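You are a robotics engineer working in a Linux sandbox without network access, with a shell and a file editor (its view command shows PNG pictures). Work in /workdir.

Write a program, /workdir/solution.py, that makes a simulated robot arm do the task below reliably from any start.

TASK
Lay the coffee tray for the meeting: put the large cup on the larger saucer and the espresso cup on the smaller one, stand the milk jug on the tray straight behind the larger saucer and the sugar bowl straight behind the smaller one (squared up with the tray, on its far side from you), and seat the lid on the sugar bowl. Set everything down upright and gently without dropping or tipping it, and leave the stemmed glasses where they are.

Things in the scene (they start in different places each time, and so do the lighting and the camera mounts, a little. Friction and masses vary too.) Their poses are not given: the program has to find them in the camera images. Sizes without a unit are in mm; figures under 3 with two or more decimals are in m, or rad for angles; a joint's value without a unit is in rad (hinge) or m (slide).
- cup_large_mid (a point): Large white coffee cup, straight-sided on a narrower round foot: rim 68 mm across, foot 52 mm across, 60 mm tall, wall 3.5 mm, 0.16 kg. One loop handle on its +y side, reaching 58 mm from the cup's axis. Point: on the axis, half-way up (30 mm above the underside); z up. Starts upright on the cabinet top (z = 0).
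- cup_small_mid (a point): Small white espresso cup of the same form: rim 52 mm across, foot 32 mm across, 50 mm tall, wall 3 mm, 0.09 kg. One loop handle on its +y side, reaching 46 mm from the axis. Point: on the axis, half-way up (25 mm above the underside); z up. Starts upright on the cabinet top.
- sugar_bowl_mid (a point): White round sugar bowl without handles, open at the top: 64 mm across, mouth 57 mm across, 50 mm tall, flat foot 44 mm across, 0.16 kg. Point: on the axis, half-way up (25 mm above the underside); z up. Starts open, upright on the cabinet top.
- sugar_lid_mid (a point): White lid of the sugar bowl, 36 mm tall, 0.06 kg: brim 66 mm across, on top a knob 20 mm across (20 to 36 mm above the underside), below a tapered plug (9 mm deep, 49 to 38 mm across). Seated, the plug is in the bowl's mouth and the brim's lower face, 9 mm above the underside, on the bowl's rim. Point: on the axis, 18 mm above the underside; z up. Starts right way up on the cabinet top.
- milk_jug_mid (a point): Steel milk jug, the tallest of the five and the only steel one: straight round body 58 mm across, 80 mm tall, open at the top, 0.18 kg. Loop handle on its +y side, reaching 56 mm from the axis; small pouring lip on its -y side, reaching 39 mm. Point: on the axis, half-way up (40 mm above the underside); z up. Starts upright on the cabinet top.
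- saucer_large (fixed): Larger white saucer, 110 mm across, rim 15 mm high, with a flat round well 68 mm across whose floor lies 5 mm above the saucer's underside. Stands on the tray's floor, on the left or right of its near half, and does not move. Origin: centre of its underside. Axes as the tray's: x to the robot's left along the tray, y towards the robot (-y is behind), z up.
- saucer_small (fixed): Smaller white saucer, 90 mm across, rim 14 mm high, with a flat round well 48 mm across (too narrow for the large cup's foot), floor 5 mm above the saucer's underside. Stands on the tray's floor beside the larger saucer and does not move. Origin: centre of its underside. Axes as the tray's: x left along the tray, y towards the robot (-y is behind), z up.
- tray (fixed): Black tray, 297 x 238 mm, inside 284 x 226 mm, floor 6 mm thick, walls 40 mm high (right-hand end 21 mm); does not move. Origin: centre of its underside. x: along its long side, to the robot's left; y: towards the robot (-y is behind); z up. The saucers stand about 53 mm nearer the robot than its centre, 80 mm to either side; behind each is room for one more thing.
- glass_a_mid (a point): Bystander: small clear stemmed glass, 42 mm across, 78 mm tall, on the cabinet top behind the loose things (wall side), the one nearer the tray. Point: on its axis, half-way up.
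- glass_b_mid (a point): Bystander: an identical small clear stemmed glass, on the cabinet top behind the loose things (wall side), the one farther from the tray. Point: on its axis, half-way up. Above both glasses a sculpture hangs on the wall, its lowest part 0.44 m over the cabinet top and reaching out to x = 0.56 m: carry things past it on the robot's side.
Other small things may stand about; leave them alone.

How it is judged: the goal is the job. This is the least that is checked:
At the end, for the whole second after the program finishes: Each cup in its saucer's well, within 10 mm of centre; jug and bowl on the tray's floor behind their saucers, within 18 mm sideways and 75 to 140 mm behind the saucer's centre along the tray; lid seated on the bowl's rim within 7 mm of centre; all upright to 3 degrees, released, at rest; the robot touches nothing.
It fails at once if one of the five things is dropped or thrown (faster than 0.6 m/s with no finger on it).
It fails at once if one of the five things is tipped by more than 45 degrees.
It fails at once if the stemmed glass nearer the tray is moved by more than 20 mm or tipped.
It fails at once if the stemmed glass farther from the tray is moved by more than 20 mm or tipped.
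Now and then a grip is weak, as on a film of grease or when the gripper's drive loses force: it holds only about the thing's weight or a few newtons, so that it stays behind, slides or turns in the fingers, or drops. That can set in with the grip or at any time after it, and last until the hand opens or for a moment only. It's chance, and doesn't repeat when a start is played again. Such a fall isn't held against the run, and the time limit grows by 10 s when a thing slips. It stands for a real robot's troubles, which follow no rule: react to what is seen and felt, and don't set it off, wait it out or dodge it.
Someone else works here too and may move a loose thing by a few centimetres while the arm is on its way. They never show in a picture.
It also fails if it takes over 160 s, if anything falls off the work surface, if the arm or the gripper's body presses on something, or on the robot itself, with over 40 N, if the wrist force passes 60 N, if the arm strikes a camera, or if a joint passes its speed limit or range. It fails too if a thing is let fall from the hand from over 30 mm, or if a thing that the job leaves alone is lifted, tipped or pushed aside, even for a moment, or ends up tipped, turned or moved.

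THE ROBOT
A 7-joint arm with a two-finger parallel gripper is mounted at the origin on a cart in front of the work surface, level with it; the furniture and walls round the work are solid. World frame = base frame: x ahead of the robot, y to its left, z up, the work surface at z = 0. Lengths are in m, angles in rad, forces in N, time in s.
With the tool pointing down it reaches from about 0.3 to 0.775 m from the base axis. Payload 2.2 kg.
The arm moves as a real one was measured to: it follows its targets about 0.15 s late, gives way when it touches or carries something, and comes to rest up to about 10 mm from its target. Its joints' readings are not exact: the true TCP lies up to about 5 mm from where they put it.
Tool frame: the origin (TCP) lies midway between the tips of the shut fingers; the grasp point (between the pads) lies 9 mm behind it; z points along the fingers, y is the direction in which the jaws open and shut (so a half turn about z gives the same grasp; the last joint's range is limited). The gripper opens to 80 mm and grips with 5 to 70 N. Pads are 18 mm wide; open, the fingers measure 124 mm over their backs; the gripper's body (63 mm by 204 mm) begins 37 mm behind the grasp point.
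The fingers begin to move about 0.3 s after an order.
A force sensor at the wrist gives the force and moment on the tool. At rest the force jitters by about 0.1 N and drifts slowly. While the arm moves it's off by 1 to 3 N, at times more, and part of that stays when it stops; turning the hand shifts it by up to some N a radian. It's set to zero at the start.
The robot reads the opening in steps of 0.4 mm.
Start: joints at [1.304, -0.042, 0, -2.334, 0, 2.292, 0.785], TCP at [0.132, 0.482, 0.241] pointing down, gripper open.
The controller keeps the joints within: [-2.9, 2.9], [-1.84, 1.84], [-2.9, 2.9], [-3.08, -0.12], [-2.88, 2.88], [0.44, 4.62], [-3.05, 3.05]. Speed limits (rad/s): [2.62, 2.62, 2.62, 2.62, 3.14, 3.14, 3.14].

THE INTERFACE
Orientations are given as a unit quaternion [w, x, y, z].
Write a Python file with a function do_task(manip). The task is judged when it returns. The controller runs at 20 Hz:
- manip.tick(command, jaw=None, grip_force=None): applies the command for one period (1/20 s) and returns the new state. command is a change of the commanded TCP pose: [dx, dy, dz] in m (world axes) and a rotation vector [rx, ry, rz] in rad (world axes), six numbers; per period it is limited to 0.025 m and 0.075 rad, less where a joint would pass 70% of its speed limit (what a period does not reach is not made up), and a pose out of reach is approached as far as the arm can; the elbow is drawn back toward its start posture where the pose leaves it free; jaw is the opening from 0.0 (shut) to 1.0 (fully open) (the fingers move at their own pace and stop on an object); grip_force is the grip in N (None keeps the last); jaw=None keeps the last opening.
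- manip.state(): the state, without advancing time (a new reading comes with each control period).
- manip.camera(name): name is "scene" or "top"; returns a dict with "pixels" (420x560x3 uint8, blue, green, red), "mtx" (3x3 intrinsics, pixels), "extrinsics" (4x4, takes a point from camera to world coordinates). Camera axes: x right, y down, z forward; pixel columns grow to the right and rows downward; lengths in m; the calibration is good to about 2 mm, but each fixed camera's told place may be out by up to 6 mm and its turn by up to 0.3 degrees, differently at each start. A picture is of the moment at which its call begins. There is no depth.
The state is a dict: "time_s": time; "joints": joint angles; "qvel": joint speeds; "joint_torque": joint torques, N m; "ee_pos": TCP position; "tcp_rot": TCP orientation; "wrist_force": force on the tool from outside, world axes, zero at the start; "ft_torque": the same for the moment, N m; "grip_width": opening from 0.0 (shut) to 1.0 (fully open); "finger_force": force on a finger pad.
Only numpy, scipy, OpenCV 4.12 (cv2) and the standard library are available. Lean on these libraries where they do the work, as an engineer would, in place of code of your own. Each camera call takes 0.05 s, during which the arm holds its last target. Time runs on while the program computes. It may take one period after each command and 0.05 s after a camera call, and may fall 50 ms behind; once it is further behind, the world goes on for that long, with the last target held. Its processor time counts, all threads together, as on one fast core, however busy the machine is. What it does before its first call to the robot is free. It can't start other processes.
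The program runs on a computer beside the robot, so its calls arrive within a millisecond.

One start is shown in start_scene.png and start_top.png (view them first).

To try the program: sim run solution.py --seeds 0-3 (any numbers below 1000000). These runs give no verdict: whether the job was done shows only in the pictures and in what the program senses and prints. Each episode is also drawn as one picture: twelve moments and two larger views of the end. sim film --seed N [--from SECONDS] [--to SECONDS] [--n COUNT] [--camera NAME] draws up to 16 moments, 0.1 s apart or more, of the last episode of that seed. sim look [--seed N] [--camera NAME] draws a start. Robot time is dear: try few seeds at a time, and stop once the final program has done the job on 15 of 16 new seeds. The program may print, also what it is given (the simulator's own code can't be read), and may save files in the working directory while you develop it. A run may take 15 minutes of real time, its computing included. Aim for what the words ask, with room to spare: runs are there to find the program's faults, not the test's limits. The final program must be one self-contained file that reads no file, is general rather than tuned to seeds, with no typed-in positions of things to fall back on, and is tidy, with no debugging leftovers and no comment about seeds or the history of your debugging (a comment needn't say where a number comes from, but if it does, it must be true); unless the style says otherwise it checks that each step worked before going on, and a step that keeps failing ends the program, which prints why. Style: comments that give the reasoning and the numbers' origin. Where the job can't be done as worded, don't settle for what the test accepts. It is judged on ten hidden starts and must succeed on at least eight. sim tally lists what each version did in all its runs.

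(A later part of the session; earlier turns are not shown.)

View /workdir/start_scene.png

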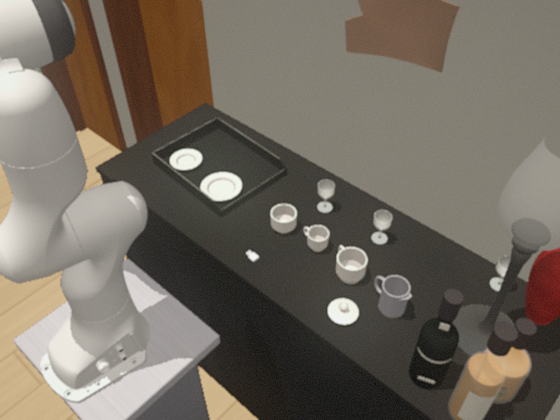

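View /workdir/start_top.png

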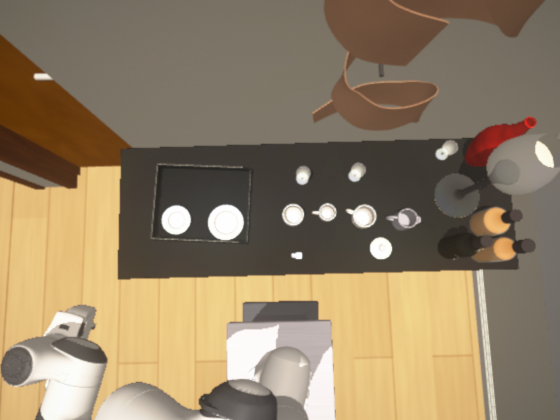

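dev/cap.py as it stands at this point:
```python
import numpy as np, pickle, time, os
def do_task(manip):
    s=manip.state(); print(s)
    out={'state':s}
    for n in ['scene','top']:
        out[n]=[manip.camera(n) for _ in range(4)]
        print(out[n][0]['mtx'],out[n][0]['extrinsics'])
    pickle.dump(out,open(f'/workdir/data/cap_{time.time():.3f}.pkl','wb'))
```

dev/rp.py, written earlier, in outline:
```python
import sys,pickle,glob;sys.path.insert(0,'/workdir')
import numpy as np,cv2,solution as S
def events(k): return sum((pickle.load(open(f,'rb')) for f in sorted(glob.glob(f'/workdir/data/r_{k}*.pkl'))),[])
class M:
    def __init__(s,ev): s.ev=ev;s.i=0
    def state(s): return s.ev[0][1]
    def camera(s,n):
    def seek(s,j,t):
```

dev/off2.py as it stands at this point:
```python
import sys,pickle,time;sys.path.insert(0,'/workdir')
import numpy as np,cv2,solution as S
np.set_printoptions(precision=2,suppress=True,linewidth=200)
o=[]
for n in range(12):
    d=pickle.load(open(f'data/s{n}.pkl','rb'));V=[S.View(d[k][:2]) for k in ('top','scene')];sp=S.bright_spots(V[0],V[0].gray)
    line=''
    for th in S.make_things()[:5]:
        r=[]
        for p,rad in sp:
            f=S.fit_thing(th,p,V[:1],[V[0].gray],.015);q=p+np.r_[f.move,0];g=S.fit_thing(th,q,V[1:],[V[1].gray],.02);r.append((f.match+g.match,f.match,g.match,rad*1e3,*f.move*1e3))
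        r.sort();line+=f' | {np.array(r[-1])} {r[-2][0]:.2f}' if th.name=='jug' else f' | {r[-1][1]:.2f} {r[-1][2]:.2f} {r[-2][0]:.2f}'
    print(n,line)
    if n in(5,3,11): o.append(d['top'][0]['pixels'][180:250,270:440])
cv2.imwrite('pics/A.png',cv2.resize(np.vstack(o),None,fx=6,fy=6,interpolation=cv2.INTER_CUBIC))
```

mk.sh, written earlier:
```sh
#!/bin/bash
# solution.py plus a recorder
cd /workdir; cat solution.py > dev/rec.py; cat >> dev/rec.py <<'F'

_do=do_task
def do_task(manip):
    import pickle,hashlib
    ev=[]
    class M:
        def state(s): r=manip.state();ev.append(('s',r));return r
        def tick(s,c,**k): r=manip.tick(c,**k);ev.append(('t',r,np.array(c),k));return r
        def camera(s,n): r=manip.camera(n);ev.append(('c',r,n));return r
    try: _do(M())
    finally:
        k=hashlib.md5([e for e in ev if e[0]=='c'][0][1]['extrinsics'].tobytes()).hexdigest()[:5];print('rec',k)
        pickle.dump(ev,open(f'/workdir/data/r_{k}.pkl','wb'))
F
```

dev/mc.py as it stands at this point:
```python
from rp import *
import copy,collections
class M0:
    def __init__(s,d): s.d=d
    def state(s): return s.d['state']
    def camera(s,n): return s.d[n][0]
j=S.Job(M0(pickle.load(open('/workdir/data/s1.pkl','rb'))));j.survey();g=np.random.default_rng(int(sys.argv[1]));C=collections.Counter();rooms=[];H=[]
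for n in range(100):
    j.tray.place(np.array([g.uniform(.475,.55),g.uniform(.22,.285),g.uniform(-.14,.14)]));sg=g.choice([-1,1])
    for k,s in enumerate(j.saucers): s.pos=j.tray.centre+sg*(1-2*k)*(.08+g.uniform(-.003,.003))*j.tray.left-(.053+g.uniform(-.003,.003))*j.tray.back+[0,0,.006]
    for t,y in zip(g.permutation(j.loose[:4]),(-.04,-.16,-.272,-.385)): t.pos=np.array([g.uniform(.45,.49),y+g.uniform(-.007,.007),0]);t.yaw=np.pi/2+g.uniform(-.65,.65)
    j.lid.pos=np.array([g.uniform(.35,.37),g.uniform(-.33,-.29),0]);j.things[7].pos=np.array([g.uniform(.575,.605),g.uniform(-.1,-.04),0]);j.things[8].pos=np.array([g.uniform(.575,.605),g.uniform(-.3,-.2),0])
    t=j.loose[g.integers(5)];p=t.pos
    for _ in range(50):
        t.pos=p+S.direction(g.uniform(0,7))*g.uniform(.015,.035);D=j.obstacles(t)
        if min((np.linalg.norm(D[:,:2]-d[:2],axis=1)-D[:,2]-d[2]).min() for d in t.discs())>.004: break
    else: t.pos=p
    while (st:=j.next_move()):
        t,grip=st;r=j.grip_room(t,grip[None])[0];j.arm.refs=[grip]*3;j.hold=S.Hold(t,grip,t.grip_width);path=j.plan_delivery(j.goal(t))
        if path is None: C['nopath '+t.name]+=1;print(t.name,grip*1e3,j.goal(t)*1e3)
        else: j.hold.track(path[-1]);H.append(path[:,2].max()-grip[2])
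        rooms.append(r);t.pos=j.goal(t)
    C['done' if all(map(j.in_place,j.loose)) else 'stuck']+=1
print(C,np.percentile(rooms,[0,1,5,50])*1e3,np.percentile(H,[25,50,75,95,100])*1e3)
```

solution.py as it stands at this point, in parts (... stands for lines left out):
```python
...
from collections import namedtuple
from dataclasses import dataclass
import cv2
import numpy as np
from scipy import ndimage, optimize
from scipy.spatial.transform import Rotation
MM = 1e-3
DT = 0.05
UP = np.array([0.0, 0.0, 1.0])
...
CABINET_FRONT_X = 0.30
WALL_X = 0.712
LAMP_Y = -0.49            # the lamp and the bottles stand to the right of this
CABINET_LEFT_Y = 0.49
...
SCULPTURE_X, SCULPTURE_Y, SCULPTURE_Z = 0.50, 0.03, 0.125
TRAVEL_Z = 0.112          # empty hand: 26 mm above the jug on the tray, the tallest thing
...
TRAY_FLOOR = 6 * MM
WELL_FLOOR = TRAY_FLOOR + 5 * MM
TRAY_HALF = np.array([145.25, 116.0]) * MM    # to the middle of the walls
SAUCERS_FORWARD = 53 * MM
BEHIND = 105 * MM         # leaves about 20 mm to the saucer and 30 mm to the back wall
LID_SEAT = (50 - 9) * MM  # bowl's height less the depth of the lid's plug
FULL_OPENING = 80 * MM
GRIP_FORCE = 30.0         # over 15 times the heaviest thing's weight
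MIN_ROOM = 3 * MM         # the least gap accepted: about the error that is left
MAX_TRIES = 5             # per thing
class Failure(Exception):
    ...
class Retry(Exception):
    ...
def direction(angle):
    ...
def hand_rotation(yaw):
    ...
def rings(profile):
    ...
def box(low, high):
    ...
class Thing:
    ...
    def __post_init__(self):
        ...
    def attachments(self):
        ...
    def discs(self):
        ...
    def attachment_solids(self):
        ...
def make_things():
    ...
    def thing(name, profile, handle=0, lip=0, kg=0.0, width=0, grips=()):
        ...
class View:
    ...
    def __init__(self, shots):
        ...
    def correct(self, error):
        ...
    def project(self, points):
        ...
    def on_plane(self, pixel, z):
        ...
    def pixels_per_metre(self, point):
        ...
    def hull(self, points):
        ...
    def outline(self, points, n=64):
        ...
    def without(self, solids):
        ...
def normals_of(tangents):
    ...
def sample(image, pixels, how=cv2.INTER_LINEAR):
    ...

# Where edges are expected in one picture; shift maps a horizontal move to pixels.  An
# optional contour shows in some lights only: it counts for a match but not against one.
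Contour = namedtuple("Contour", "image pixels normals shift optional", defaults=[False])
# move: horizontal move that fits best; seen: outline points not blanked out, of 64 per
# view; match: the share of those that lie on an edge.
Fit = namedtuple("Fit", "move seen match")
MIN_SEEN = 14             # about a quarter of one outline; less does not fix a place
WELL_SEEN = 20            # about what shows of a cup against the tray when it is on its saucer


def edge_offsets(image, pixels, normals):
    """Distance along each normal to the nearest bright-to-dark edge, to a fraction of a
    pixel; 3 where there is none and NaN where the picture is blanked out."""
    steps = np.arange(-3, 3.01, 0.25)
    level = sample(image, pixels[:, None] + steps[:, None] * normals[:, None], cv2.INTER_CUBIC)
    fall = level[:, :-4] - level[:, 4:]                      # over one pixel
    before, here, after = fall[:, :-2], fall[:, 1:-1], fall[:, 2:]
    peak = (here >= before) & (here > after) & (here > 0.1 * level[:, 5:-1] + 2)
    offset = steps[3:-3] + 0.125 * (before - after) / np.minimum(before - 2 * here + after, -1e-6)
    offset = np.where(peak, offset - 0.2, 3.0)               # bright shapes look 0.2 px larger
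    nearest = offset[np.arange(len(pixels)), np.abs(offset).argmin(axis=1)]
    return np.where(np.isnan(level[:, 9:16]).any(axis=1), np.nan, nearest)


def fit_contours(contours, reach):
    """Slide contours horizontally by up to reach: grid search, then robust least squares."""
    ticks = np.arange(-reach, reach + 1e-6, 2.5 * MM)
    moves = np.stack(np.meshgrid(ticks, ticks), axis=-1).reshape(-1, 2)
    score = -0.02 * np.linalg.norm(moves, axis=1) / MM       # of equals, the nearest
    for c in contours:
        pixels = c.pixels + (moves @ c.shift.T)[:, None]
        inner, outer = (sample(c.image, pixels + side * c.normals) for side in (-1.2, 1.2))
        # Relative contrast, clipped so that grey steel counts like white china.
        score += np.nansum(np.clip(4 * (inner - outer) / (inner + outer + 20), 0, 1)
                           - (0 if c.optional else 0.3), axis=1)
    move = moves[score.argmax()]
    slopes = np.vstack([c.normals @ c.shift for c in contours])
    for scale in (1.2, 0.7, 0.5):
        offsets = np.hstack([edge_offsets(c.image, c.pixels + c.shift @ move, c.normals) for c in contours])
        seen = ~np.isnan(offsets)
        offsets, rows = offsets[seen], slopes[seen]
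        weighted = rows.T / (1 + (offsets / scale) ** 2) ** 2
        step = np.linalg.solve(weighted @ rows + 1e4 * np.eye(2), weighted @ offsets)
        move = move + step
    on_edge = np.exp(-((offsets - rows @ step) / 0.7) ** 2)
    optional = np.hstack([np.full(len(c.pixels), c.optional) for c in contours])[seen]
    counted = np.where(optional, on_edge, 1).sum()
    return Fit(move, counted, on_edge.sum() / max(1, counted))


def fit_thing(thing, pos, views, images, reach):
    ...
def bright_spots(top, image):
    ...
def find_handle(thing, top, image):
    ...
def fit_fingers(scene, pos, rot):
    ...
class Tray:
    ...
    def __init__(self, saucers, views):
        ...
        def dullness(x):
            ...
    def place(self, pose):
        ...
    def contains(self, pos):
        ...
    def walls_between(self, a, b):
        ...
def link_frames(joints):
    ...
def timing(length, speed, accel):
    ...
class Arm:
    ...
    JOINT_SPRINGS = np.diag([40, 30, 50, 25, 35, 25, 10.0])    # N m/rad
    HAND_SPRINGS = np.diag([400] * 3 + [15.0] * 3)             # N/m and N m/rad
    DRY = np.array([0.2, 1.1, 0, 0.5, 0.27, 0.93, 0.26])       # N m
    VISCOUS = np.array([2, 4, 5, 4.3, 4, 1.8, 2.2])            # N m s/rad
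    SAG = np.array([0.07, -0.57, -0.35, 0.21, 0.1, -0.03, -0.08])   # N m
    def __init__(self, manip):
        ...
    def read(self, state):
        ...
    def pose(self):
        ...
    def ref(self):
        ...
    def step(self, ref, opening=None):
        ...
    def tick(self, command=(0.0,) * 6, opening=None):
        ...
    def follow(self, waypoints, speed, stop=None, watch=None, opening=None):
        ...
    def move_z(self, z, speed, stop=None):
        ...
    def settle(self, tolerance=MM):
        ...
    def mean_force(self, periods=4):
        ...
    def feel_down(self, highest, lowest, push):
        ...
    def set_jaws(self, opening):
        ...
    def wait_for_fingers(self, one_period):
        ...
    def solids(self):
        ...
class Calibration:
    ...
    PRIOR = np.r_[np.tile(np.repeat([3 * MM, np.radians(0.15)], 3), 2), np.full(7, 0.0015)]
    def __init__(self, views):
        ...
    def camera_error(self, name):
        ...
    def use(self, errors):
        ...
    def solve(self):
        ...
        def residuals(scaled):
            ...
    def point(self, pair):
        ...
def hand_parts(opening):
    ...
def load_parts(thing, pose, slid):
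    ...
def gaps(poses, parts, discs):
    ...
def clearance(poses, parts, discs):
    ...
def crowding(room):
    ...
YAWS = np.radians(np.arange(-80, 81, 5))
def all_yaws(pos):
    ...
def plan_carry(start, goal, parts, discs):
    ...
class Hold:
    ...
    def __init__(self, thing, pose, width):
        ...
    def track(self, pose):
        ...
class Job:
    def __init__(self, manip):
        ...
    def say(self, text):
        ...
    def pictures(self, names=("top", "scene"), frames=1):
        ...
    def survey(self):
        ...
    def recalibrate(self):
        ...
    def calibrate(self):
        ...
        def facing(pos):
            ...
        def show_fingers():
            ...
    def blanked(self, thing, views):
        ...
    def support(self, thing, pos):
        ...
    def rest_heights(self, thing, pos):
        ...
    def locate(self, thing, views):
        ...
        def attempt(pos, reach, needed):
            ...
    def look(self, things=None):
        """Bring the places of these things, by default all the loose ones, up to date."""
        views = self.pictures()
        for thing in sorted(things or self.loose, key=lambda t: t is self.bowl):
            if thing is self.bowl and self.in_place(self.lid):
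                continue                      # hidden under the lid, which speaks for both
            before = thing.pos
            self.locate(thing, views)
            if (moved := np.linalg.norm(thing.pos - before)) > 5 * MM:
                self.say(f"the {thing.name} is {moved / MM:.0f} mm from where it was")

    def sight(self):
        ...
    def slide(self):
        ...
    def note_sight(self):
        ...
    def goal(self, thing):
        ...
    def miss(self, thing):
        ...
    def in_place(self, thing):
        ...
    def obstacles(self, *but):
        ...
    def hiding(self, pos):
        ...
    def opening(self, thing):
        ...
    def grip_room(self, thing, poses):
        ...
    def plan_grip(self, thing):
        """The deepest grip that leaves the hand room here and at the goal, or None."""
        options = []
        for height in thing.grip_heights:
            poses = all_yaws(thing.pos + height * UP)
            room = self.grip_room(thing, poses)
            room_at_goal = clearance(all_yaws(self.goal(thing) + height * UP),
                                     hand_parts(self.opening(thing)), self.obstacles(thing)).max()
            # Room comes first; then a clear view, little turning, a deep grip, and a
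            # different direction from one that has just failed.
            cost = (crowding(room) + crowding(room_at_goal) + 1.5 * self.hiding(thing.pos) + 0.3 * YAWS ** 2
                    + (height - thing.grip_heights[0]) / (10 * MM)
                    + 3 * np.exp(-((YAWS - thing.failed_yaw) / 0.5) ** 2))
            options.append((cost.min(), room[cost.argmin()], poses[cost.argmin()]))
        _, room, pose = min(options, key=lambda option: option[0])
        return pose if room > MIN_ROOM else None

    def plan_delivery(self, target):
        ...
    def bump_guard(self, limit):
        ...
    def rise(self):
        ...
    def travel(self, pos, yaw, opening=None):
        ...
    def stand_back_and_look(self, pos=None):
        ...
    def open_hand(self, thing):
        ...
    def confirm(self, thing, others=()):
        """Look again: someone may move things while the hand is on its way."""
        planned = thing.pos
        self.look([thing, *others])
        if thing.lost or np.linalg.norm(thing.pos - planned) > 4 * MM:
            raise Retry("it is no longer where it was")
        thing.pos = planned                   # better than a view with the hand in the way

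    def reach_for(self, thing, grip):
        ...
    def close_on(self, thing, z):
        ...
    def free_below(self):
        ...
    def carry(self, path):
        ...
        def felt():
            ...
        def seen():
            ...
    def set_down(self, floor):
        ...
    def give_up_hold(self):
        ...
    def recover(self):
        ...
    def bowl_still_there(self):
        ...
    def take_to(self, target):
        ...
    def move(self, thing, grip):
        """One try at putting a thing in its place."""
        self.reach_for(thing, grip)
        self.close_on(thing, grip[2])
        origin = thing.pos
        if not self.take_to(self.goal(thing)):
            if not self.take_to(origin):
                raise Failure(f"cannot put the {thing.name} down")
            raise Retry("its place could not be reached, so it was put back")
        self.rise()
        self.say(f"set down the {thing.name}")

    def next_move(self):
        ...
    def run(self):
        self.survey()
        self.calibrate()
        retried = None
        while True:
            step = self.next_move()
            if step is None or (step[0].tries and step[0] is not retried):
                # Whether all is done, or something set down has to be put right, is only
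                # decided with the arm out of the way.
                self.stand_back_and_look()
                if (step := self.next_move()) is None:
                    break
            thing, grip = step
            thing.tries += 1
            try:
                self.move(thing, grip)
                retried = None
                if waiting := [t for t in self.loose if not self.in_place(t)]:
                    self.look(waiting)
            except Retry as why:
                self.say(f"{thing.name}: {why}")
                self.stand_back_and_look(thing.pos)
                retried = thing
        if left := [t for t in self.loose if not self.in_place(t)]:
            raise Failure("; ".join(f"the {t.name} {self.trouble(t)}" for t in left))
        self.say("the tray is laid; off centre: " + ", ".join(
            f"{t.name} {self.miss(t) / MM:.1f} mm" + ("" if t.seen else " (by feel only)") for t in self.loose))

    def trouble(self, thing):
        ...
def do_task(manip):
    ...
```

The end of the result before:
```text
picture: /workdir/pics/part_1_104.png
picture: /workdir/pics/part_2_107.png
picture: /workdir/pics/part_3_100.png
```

```bash
cd /workdir; sim run dev/cap.py --seeds 100 >/dev/null; mv data/cap_*.pkl data/s100.pkl; cat > dev/t2.py <<'E'
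from rp import *
class M0:
    def __init__(s,d): s.d=d
    def state(s): return s.d['state']
    def camera(s,n): return s.d[n][0]
j=S.Job(M0(pickle.load(open('/workdir/data/s100.pkl','rb'))));j.survey()
while (st:=j.next_move()):
    t,grip=st;j.arm.refs=[grip]*3;y=t.yaw;j.hold=S.Hold(t,grip,t.grip_width);path=j.plan_delivery(j.goal(t))
    print(t.name,grip*1e3,np.degrees([grip[3],y]),None if path is None else np.degrees(path[-1,3]))
    if t is j.large_cup:
        P=S.all_yaws(j.goal(t)+grip[2]*S.UP);D=j.obstacles(t,*j.saucers)
        for parts in [[p] for p in S.hand_parts(.08)]+[S.load_parts(t,grip,0)[1:]]: print(S.clearance(P,parts,D)*1e3)
    if path is not None:j.hold.track(path[-1])
    t.pos=j.goal(t)
E
python3 dev/t2.py
```

View /workdir/pics/part_1_104.png

View /workdir/pics/part_2_107.png

```text
jug [ 470.1  -48.6   46.  -610.9] [-35.  86.] -80.0
bowl [ 474.6 -160.8   25.  -785.4] [-45.  90.] -65.0
espresso cup [ 477.9 -282.    25.   610.9] [ 35. 124.] -59.99999999999999
large cup [ 461.1 -387.3   32.  -174.5] [-10. 124.] None
[ 3.   3.   4.9  5.5  8.1  9.8 12.3 10.   8.1  5.9  5.9  3.6  4.   3.2  3.6  3.7  3.9  3.3  3.9  4.6  5.4  7.6  8.7 11.7 10.9  8.9  6.3  5.1  3.4  3.   3.   3.   3. ]
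[18.  18.  18.  18.  18.  18.  18.  18.  15.1 13.  13.2 11.4  9.6  9.1  9.8 10.   9.3  9.2 10.4 12.9 16.4 18.  18.  18.  18.  18.  18.  18.  18.  18.  18.  18.  18. ]
[31.3 29.7 24.8 19.4 13.6  7.4  3.   3.   3.   3.   3.   3.   3.   3.   3.   3.   3.   3.   3.   3.   3.   3.   3.   9.  15.6 21.6 27.  31.7 35.4 32.5 31.2 31.6 33. ]
[ 5.9  3.5  2.2  0.4 -0.2 -1.1 -1.1 -0.9 -0.3  0.9  2.   4.   6.   8.6 11.5 14.4 12.5  9.3  7.1  5.1  3.   2.8  0.7  0.7  0.3  0.4  1.6  1.8  4.1  5.2  7.4 10.2 12.6]
lid [ 361.6 -336.3   21.  -872.7] [-50.  90.] -45.0
```

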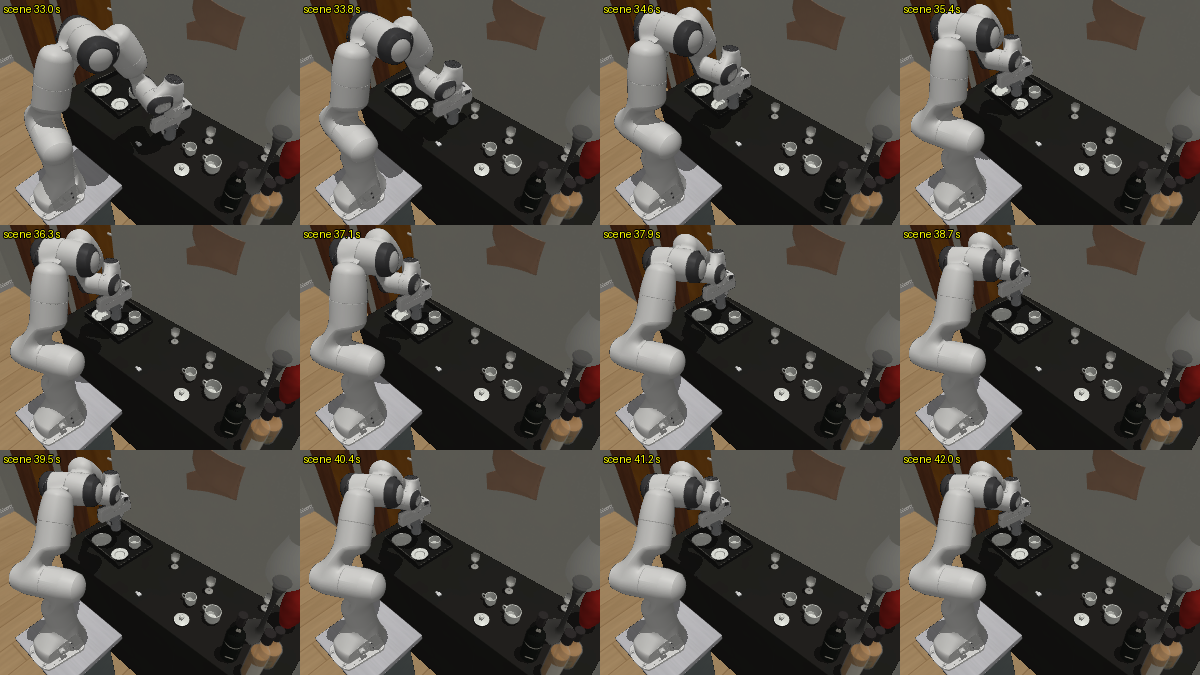

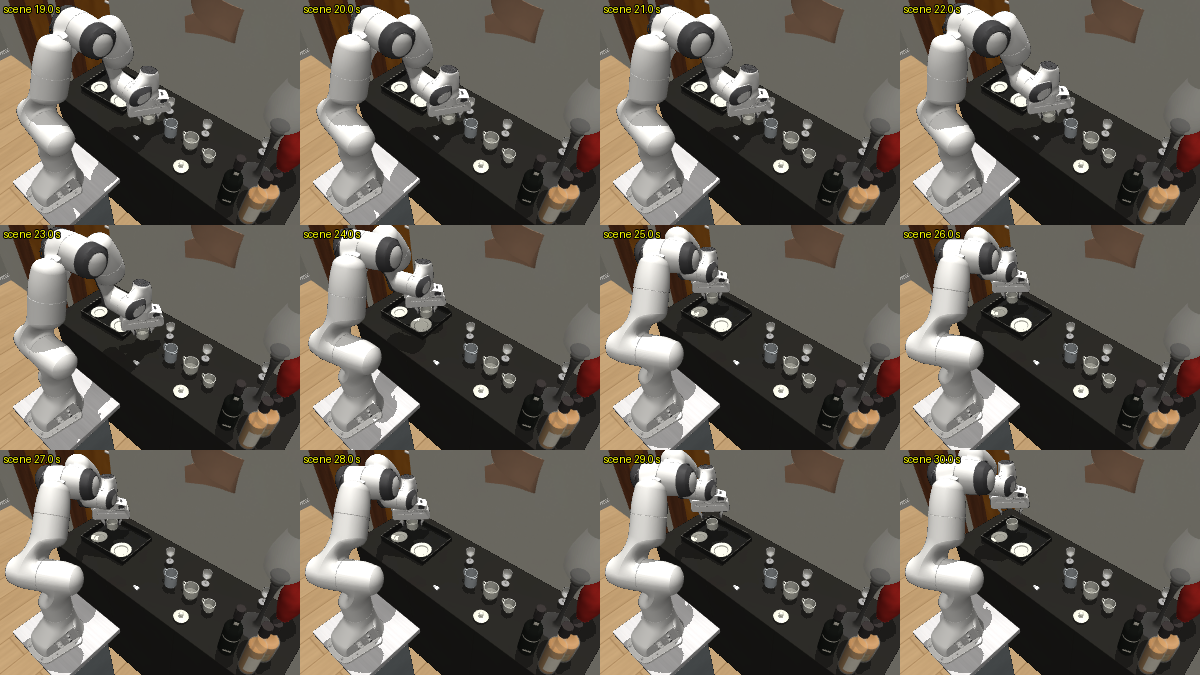

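```bash
cd /workdir; python3 - <<'E'
s=open('solution.py').read()
def rep(a,b):
    global s
    assert s.count(a)==1,a
    s=s.replace(a,b)
rep('''        options = []
        for height in thing.grip_heights:''','''        at_goal = self.obstacles(thing, *self.saucers)
        # Where the handle ends up depends on both yaws: indexed [yaw here, yaw at the goal].
        handle_room = np.full((len(YAWS), len(YAWS)), np.inf)
        if thing.handle:
            angles = (thing.yaw + YAWS - YAWS[:, None]).ravel()
            handle_room.flat = clearance(np.c_[np.tile(self.goal(thing), (len(angles), 1)), angles],
                                         load_parts(thing, np.r_[thing.pos, thing.yaw], 0.0)[1:], at_goal)
        options = []
        for height in thing.grip_heights:''')
rep('''            room_at_goal = clearance(all_yaws(self.goal(thing) + height * UP),
                                     hand_parts(self.opening(thing)), self.obstacles(thing)).max()
''','''            hand_room = clearance(all_yaws(self.goal(thing) + height * UP),
                                  hand_parts(self.opening(thing)), at_goal)
            room_at_goal = np.minimum(hand_room, handle_room).max(axis=1)
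''')
rep('''            if not self.take_to(origin):
''','''            thing.failed_yaw = grip[3]
            if not self.take_to(origin):
''')
rep('''        planned = thing.pos
        self.look([thing, *others])
''','''        planned, surveyed = thing.pos, thing.seen
        self.look([thing, *others])
''')
rep('''        thing.pos = planned                   # better than a view with the hand in the way
''','''        if surveyed:
            thing.pos = planned               # better than this view, with the hand in the way
''')
open('solution.py','w').write(s)
E
python3 dev/t2.py | grep -v '^\['
sed -i 's/g.uniform(-.003,.003)/g.uniform(-.005,.005)/g; s/else: j.hold.track(path\[-1\]);/else: G.append(S.clearance(np.r_[path[-1,:2],j.goal(t)[2]+grip[2],path[-1,3]][None],S.hand_parts(j.opening(t))+S.load_parts(t,grip,0)[1:],j.obstacles(t,*j.saucers))[0]);j.hold.track(path[-1]);/; s/rooms=\[\];/rooms=[];G=[];/; s/^print(C,/print(C,np.percentile(G,[0,1,5,50])*1e3,/; s/range(100)/range(200)/' dev/mc.py
for i in 1 2 3 4; do OMP_NUM_THREADS=1 python3 dev/mc.py $i & done; wait
```

```text
jug [ 470.1  -48.6   46.  -610.9] [-35.  86.] -80.0
bowl [ 474.6 -160.8   25.  -785.4] [-45.  90.] -65.0
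espresso cup [ 477.9 -282.    25.   610.9] [ 35. 124.] -59.99999999999999
large cup [ 461.1 -387.3   32.   698.1] [ 40. 124.] 40.0
lid [ 361.6 -336.3   21.  -872.7] [-50.  90.] -45.0
Counter({'done': 200}) [ 7.8  9.8 11.  12.8] [ 5.   8.2 11.  14. ] [33. 33. 68. 83. 98.]
Counter({'done': 200}) [ 7.4  9.2 11.  12.7] [ 4.   8.1 11.  14. ] [33. 33. 68. 83. 98.]
Counter({'done': 200}) [ 8.3  9.9 11.  12.7] [ 4.3  8.4 11.5 14.1] [33. 33. 68. 83. 98.]
Counter({'done': 200}) [ 8.   9.7 11.  12.7] [ 5.   7.9 11.  14. ] [33. 33. 68. 83. 98.]
```

```bash
cd /workdir; python3 - <<'E'
s=open('solution.py').read()
a='''        self.calibrate()
        retried = None'''
assert a in s
s=s.replace(a,'''        self.calibrate()
        self.look()
        retried = None''')
open('solution.py','w').write(s)
E
sed -n 1,135p solution.py | grep -n "#" | head -40; grep -nE "DBG|dbg|seed|open\(" solution.py; md5sum solution.py; for r in 200-203 204-207; do sim run solution.py --seeds $r; done | grep -v "set down"
```

```text
26:# The room, measured in the camera pictures and rounded to the safe side.
29:LAMP_Y = -0.49            # the lamp and the bottles stand to the right of this
31:# The wrist reaches about 0.31 above the TCP and 0.06 ahead of it.  The sculpture hangs
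32:# at 0.44 and out to x = 0.56, above the glasses: here the TCP must stay low.
34:TRAVEL_Z = 0.112          # empty hand: 26 mm above the jug on the tray, the tallest thing
36:# Tray and saucers, from the task's figures.
39:TRAY_HALF = np.array([145.25, 116.0]) * MM    # to the middle of the walls
41:BEHIND = 105 * MM         # leaves about 20 mm to the saucer and 30 mm to the back wall
42:LID_SEAT = (50 - 9) * MM  # bowl's height less the depth of the lid's plug
45:GRIP_FORCE = 30.0         # over 15 times the heaviest thing's weight
46:MIN_ROOM = 3 * MM         # the least gap accepted: about the error that is left
47:MAX_TRIES = 5             # per thing
78:# ------------------------------------------------------------------------- the things
83:    profile: np.ndarray           # (radius, height) pairs of the outside
84:    handle: float = 0.0           # reach from the axis
86:    weight: float = 0.0           # N
88:    grip_heights: tuple = ()      # TCP above the underside, the deepest grip first
89:    pos: np.ndarray = None        # centre of the underside
90:    yaw: float = np.pi / 2        # direction of the handle
92:    seen: bool = True             # seen since it was last handled
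94:    failed_yaw: float = np.inf    # of the last grip that came to nothing
99:        # The open vessels are the things gripped round their full width.
2e7b6964027136ebc474522e43bcacb1  solution.py
seed 200: ran (96.17 s, 0.17 s of it while the program computed)
  peaks (forces smoothed over 0.04 s; joint_speed as a share of its limit): {'wrist_N': 7.89, 'joint_speed': 0.39}
  printed:
      94.8 s  the tray is laid; off centre: large cup 3.3 mm, espresso cup 3.2 mm, jug 1.8 mm, bowl 1.1 mm, lid 2.3 mm
seed 201: ran (95.26 s, 0.16 s of it while the program computed)
  peaks (forces smoothed over 0.04 s; joint_speed as a share of its limit): {'wrist_N': 7.57, 'joint_speed': 0.34}
  printed:
      93.9 s  the tray is laid; off centre: large cup 1.7 mm, espresso cup 0.5 mm, jug 0.6 mm, bowl 0.4 mm, lid 0.6 mm
seed 202: ran (93.12 s, 0.12 s of it while the program computed)
  peaks (forces smoothed over 0.04 s; joint_speed as a share of its limit): {'wrist_N': 8.86, 'joint_speed': 0.29}
  printed:
      91.7 s  the tray is laid; off centre: large cup 1.3 mm, espresso cup 1.4 mm, jug 1.6 mm, bowl 1.2 mm, lid 1.1 mm
seed 203: ran (99.17 s, 0.17 s of it while the program computed)
  peaks (forces smoothed over 0.04 s; joint_speed as a share of its limit): {'wrist_N': 8.47, 'joint_speed': 0.34}; upsets: ['cup_large was moved 23 mm at 9.1 s']
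  printed:
      10.7 s  the large cup is 23 mm from where it was
      51.5 s  bowl: the grip gave; gripping afresh
      97.8 s  the tray is laid; off centre: large cup 1.7 mm, espresso cup 0.2 mm, jug 1.1 mm, bowl 0.5 mm, lid 0.9 mm
seed 200 drawn, picture: /workdir/pics/film_48_200.png
seed 201 drawn, picture: /workdir/pics/film_48_201.png
seed 202 drawn, picture: /workdir/pics/film_48_202.png
seed 203 drawn, picture: /workdir/pics/film_48_203.png
4 run
seed 204: ran (96.91 s, 0.11 s of it while the program computed)
  peaks (forces smoothed over 0.04 s; joint_speed as a share of its limit): {'wrist_N': 8.18, 'joint_speed': 0.4}
  printed:
      95.5 s  the tray is laid; off centre: large cup 3.2 mm, espresso cup 3.1 mm, jug 1.0 mm, bowl 0.2 mm, lid 1.2 mm
seed 205: ran (103.42 s, 0.17 s of it while the program computed)
  peaks (forces smoothed over 0.04 s; joint_speed as a share of its limit): {'wrist_N': 8.72, 'joint_speed': 0.37}; upsets: ['cup_large was moved 21 mm at 9.8 s']
  printed:
      10.4 s  the large cup is 21 mm from where it was
      15.8 s  the jug is 7 mm from where it was
      15.8 s  jug: it is no longer where it was
      18.9 s  the jug is 7 mm from where it was
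     102.0 s  the tray is laid; off centre: large cup 0.2 mm, espresso cup 1.8 mm, jug 0.8 mm, bowl 0.8 mm, lid 0.8 mm
seed 206: ran (95.89 s, 0.14 s of it while the program computed)
  peaks (forces smoothed over 0.04 s; joint_speed as a share of its limit): {'wrist_N': 8.45, 'joint_speed': 0.34}; upsets: ['cup_large was moved 22 mm at 9.8 s']
  printed:
      10.7 s  the large cup is 22 mm from where it was
      94.5 s  the tray is laid; off centre: large cup 1.0 mm, espresso cup 1.5 mm, jug 0.3 mm, bowl 1.3 mm, lid 0.3 mm
seed 207: ran (95.33 s, 0.23 s of it while the program computed)
  peaks (forces smoothed over 0.04 s; joint_speed as a share of its limit): {'wrist_N': 9.17, 'joint_speed': 0.36}; upsets: ['cup_large was moved 16 mm at 8.7 s']
  printed:
      10.8 s  the large cup is 17 mm from where it was
      93.9 s  the tray is laid; off centre: large cup 1.6 mm, espresso cup 2.1 mm, jug 0.6 mm, bowl 1.2 mm, lid 1.8 mm
seed 204 drawn, picture: /workdir/pics/film_52_204.png
seed 205 drawn, picture: /workdir/pics/film_52_205.png
seed 206 drawn, picture: /workdir/pics/film_52_206.png
seed 207 drawn, picture: /workdir/pics/film_52_207.png
4 run
```

```bash
cd /workdir; cat > dev/ends.py <<'E'
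import cv2,sys,glob,numpy as np
o=[]
for n in sys.argv[1:]:
    f=max(glob.glob(f'/workdir/pics/film_*_{n}.png'),key=lambda s:int(s.split('_')[1]));a=cv2.imread(f)
    o.append(cv2.resize(np.vstack([a[810:970,120:440],a[760:970,720:1040]]),None,fx=1.5,fy=1.5,interpolation=cv2.INTER_CUBIC));cv2.putText(o[-1],n,(5,20),0,.7,(0,255,255),2)
cv2.imwrite('/workdir/pics/B.png',np.vstack([np.hstack(o[i:i+4]) for i in range(0,len(o),4)]))
E
python3 dev/ends.py 200 201 202 203 204 205 206 207
dev/mk.sh; sed -i 's/^                self.move(thing, grip)/                if self.arm.state["time_s"]>17: return\n&/' dev/rec.py; sed -i 's/^            before = thing.pos$/&; self.say(f"{thing.name} {np.round(thing.pos*1e3,1)} {thing.yaw:.2f}") if thing is self.jug else 0/' dev/rec.py; sim run dev/rec.py --seeds 205
```

View /workdir/pics/B.png

```text
seed 205: ran (26.91 s, 0.16 s of it while the program computed)
  peaks (forces smoothed over 0.04 s; joint_speed as a share of its limit): {'wrist_N': 8.72, 'joint_speed': 0.2}; upsets: ['cup_large was moved 21 mm at 9.8 s']
  printed:
      10.4 s  the large cup is 21 mm from where it was
      10.4 s  jug [475.3 -38.8   0. ] 1.50
      13.8 s  jug [475.3 -39.    0. ] 1.50
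      15.8 s  jug [475.3 -39.    0. ] 1.50
      25.5 s  set down the jug
    rec b2348
seed 205 drawn, picture: /workdir/pics/film_53_205.png
1 run
```

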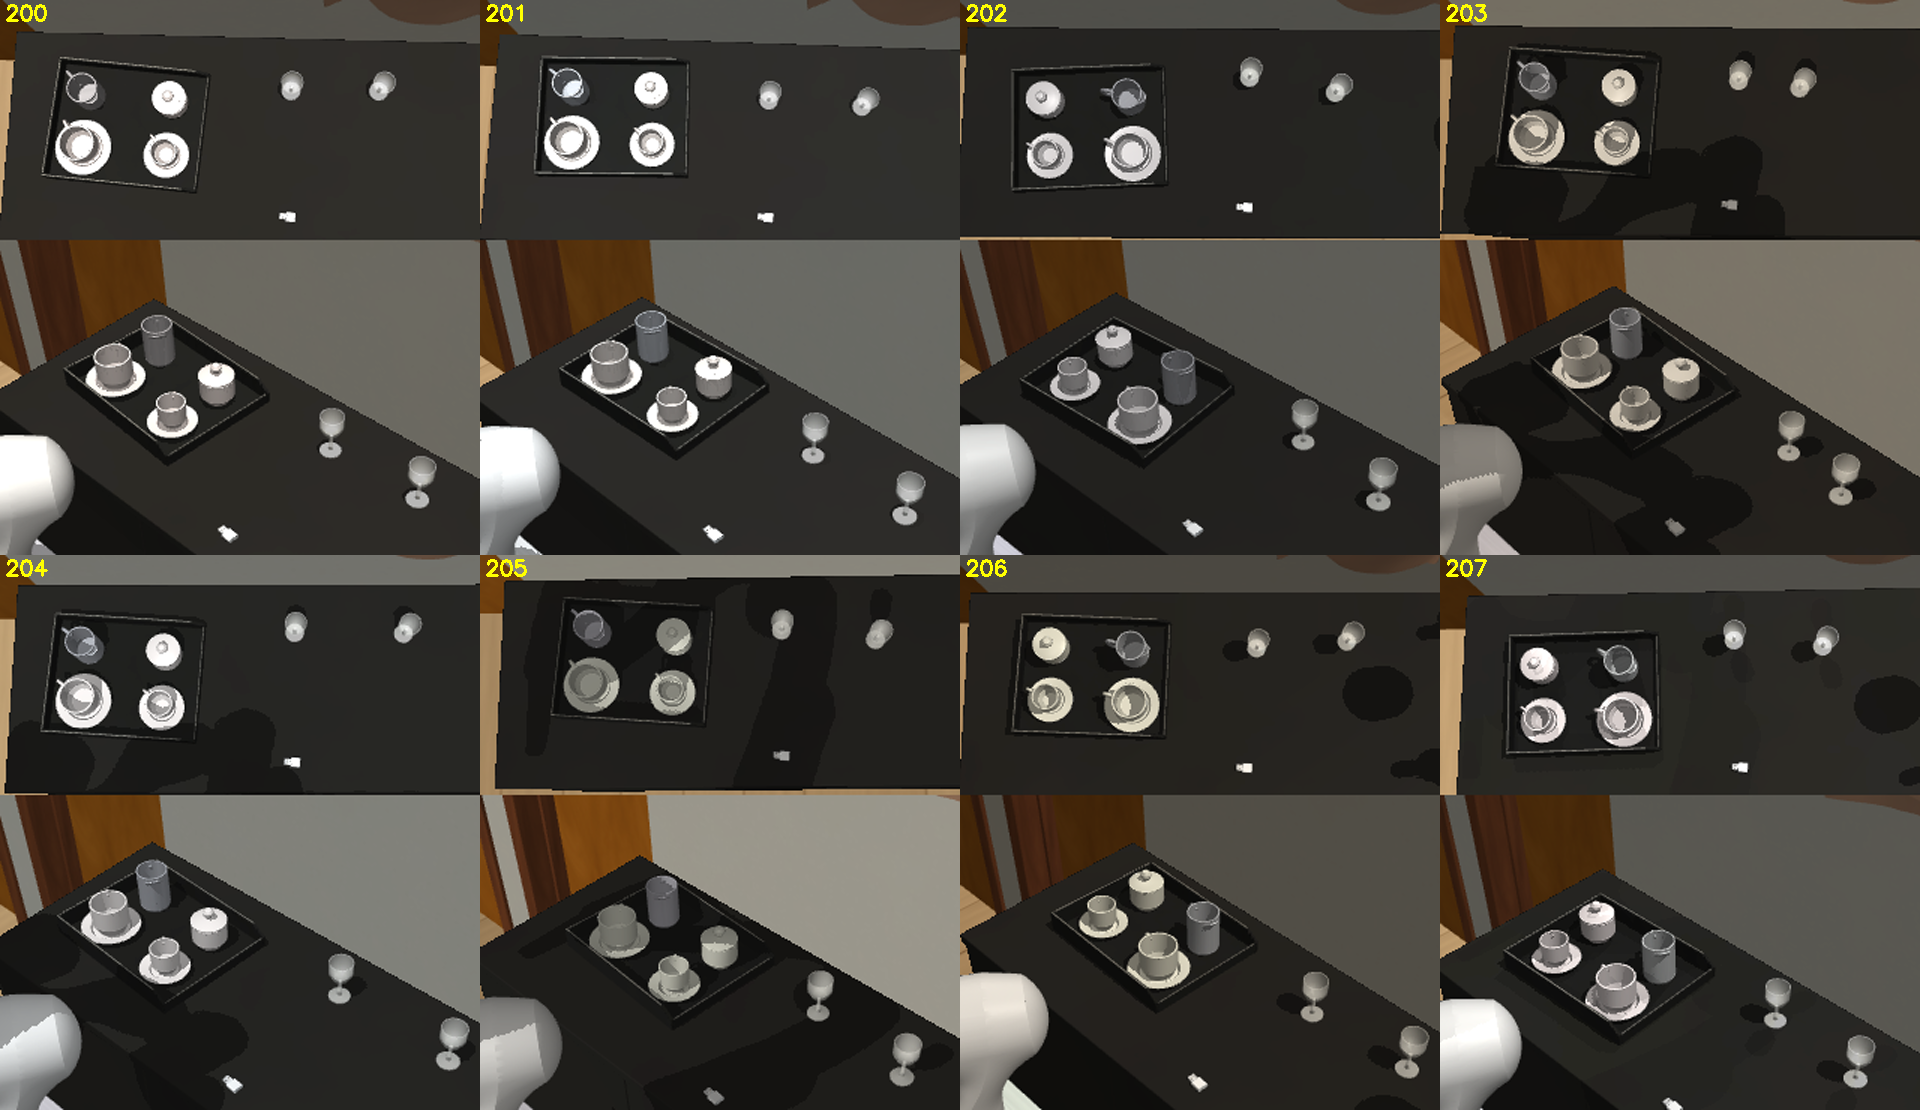

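```bash
cd /workdir; cat > dev/t3.py <<'E'
from rp import *
m=M(events('b2348'));j=S.Job(m);j.survey();m.seek(j,15.8);V=j.pictures();t=j.jug
g=np.random.default_rng(0);G=V[1].gray.copy();p=t.pos.copy();o=[]
for i in range(40):
    V[1].gray=G+g.normal(0,1.,G.shape).astype('f')*(i>0);f=S.fit_thing(t,p+np.r_[g.normal(0,.0007,2),0],V,j.blanked(t,V),.005);o.append([*f.move*1e3,f.seen,f.match*100])
print(np.array(o)[np.argsort(np.linalg.norm(np.array(o)[:,:2],axis=1))][::4],np.array(o)[:,:2].max(0));V[1].gray=G
cv2.imwrite('/workdir/pics/A.png',cv2.resize(draw(j,V,[t]),None,fx=1.5,fy=1.5))
E
python3 dev/t3.py
```

View /workdir/pics/A.png

```text
[[ 0.2 -0.  37.4 84.3]
 [-0.  -0.4 36.7 88.3]
 [-0.7 -0.1 37.8 85.2]
 [-0.  -1.  36.7 87.1]
 [-1.4 -0.3 37.5 86.6]
 [ 0.6 -1.6 40.6 77.2]
 [-0.3 -2.  40.6 77.9]
 [-1.2 -2.  39.  78.7]
 [-1.6 -2.1 40.5 77.2]
 [-2.2 -1.9 42.  68.4]] [0.6 0.1]
```

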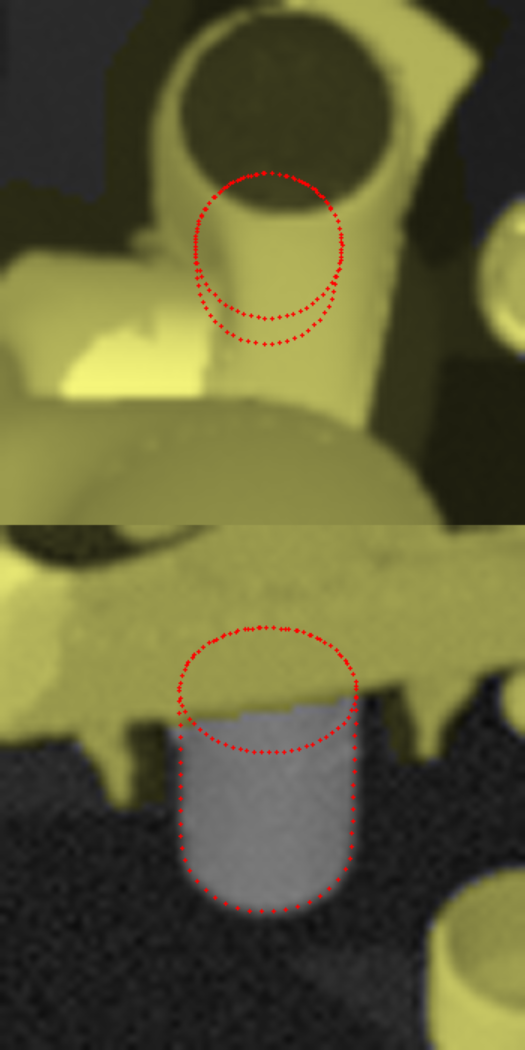

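```bash
cd /workdir; cat > dev/t4.py <<'E'
from rp import *
m=M(events('b2348'));j=S.Job(m);j.survey();g=np.random.default_rng(0)
for tt in (13.8,15.8):
  m.seek(j,tt);V=j.pictures();t=j.jug;G=V[1].gray.copy();p=t.pos.copy()
  for reach in (.0025,.005,.025):
    o=[]
    for i in range(120):
        V[1].gray=G+g.normal(0,1.5,G.shape).astype('f');d=g.normal(0,.001,2);f=S.fit_thing(t,p+np.r_[d,0],V,j.blanked(t,V),reach);o.append(np.r_[(f.move+d)*1e3,f.match*100])
    o=np.array(o);print(tt,reach,np.percentile(np.linalg.norm(o[:,:2],axis=1),[50,90,100]),o[:,2].min().round())
E
python3 dev/t4.py; python3 - <<'E'
s=open('solution.py').read()
def rep(a,b):
    global s
    assert s.count(a)==1,a
    s=s.replace(a,b)
rep("score = -0.02 * np.linalg.norm(moves, axis=1) / MM       # of equals, the nearest","score = -0.08 * np.linalg.norm(moves, axis=1) / MM       # of near equals, the nearest")
rep("    for scale in (1.2, 0.7, 0.5):\n","    # The search may be 2 px out, so edges that far away count at first, and later do not.\n    for scale in (2.5, 1.5, 1.0, 0.7, 0.5):\n")
rep("weighted = rows.T / (1 + (offsets / scale) ** 2) ** 2","weighted = rows.T * (offsets < NO_EDGE) / (1 + (offsets / scale) ** 2) ** 2")
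rep("offset - 0.2, 3.0)               #","offset - 0.2, NO_EDGE)           #")
rep("    pixel; 3 where there is none","    pixel; NO_EDGE where there is none")
rep("MIN_SEEN = 14 ","NO_EDGE = 9.0             # px, beyond any edge that is looked for\nMIN_SEEN = 14 ")
open('solution.py','w').write(s)
E
echo; python3 dev/t4.py; OMP_NUM_THREADS=1 python3 dev/off2.py | cut -c1-150; sed -i '/^    for th in sorted/,$d' dev/off.py; OMP_NUM_THREADS=1 python3 dev/off.py | cut -c1-200 | sed 's/look/\n/' | grep res
```

```text
13.8 0.0025 [0.7 0.8 0.9] 85.0
13.8 0.005 [0.7 0.8 1. ] 84.0
13.8 0.025 [0.7 0.8 0.9] 85.0
15.8 0.0025 [0.9 1.1 2.3] 73.0
15.8 0.005 [1.1 2.  2.8] 67.0
15.8 0.025 [1.3 2.  3.4] 67.0

13.8 0.0025 [0.7 0.7 0.8] 85.0
13.8 0.005 [0.6 0.7 0.9] 84.0
13.8 0.025 [0.6 0.7 0.8] 84.0
15.8 0.0025 [0.5 0.7 0.8] 76.0
15.8 0.005 [0.6 0.7 0.8] 76.0
15.8 0.025 [0.6 0.7 1. ] 77.0
0  | 0.82 0.88 0.85 | 0.80 0.87 1.00 | [ 1.69  0.8   0.9  32.65 -6.07  8.12] 0.78 | 0.87 0.94 1.12 | 0.96 0.94 1.49
1  | 0.82 0.83 0.95 | 0.87 0.83 1.10 | [ 1.63  0.83  0.8  32.88 -4.04  9.75] 0.84 | 0.88 0.94 1.16 | 0.97 0.94 1.45
2  | 0.84 0.84 0.93 | 0.87 0.78 1.12 | [ 1.64  0.76  0.88 32.32 -7.17  4.06] 0.76 | 0.87 0.94 1.13 | 0.95 0.92 1.41
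3  | 0.88 0.92 0.88 | 0.69 0.84 0.98 | [ 1.64  0.75  0.89 32.28 -4.75  2.98] 0.85 | 0.72 0.91 1.15 | 0.96 0.95 1.43
4  | 0.81 0.85 0.82 | 0.75 0.85 1.09 | [ 1.57  0.75  0.82 31.41 -5.27  6.68] 0.89 | 0.79 0.88 1.21 | 0.96 0.97 1.41
5  | 0.72 0.86 0.80 | 0.78 0.88 1.05 | [ 1.46  0.72  0.74 31.78 -8.41  0.64] 0.79 | 0.74 0.88 1.20 | 0.96 0.95 1.34
6  | 0.79 0.87 0.85 | 0.73 0.85 1.08 | [ 1.6   0.74  0.86 32.2  -5.91  4.66] 0.83 | 0.83 0.90 1.19 | 0.95 0.97 1.40
7  | 0.79 0.84 0.99 | 0.70 0.80 1.03 | [ 1.59  0.81  0.78 32.44 -6.26 13.48] 0.93 | 0.79 0.86 1.10 | 0.98 0.95 1.45
8  | 0.81 0.89 0.92 | 0.78 0.85 0.98 | [ 1.69  0.85  0.84 31.57 -5.16 11.96] 0.83 | 0.84 0.94 1.16 | 0.97 0.96 1.48
9  | 0.91 0.85 0.94 | 0.85 0.81 0.88 | [ 1.61  0.83  0.78 33.21 -6.24 12.73] 0.85 | 0.78 0.89 1.20 | 0.97 0.93 1.69
10  | 0.75 0.89 0.88 | 0.87 0.83 1.21 | [ 1.61  0.79  0.81 32.75 -5.06 13.96] 0.83 | 0.85 0.91 1.17 | 0.98 0.97 1.45
11  | 0.82 0.76 0.96 | 0.83 0.78 1.06 | [ 1.58  0.83  0.75 32.31 -8.05 12.91] 0.83 | 0.83 0.89 1.12 | 0.96 0.91 1.47
0 0.44 [511.3 278.2   0. ] 6.2 [-78.7 -49.5] [ 80.  -51.8] [66, 108, 74] [[344.8 -59.1  23.4  50. ]] res [1.  0.3 0.5 0.5 1.  0.8 0.6 1.3 0.9]
Traceback (most recent call last):
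  File "/workdir/dev/off.py", line 13, in <module>
    b=[t.pos.copy() for t in j.loose];t=time.process_time();r=j.look();print('   look',round(time.process_time()-t,3),set(r.values()),np.array([np.linalg.norm(t.pos-p) for t,p in zip(j.loose,b)])*1e3)
                                                                                                                          ^^^^^^^^
AttributeError: 'NoneType' object has no attribute 'values'
```

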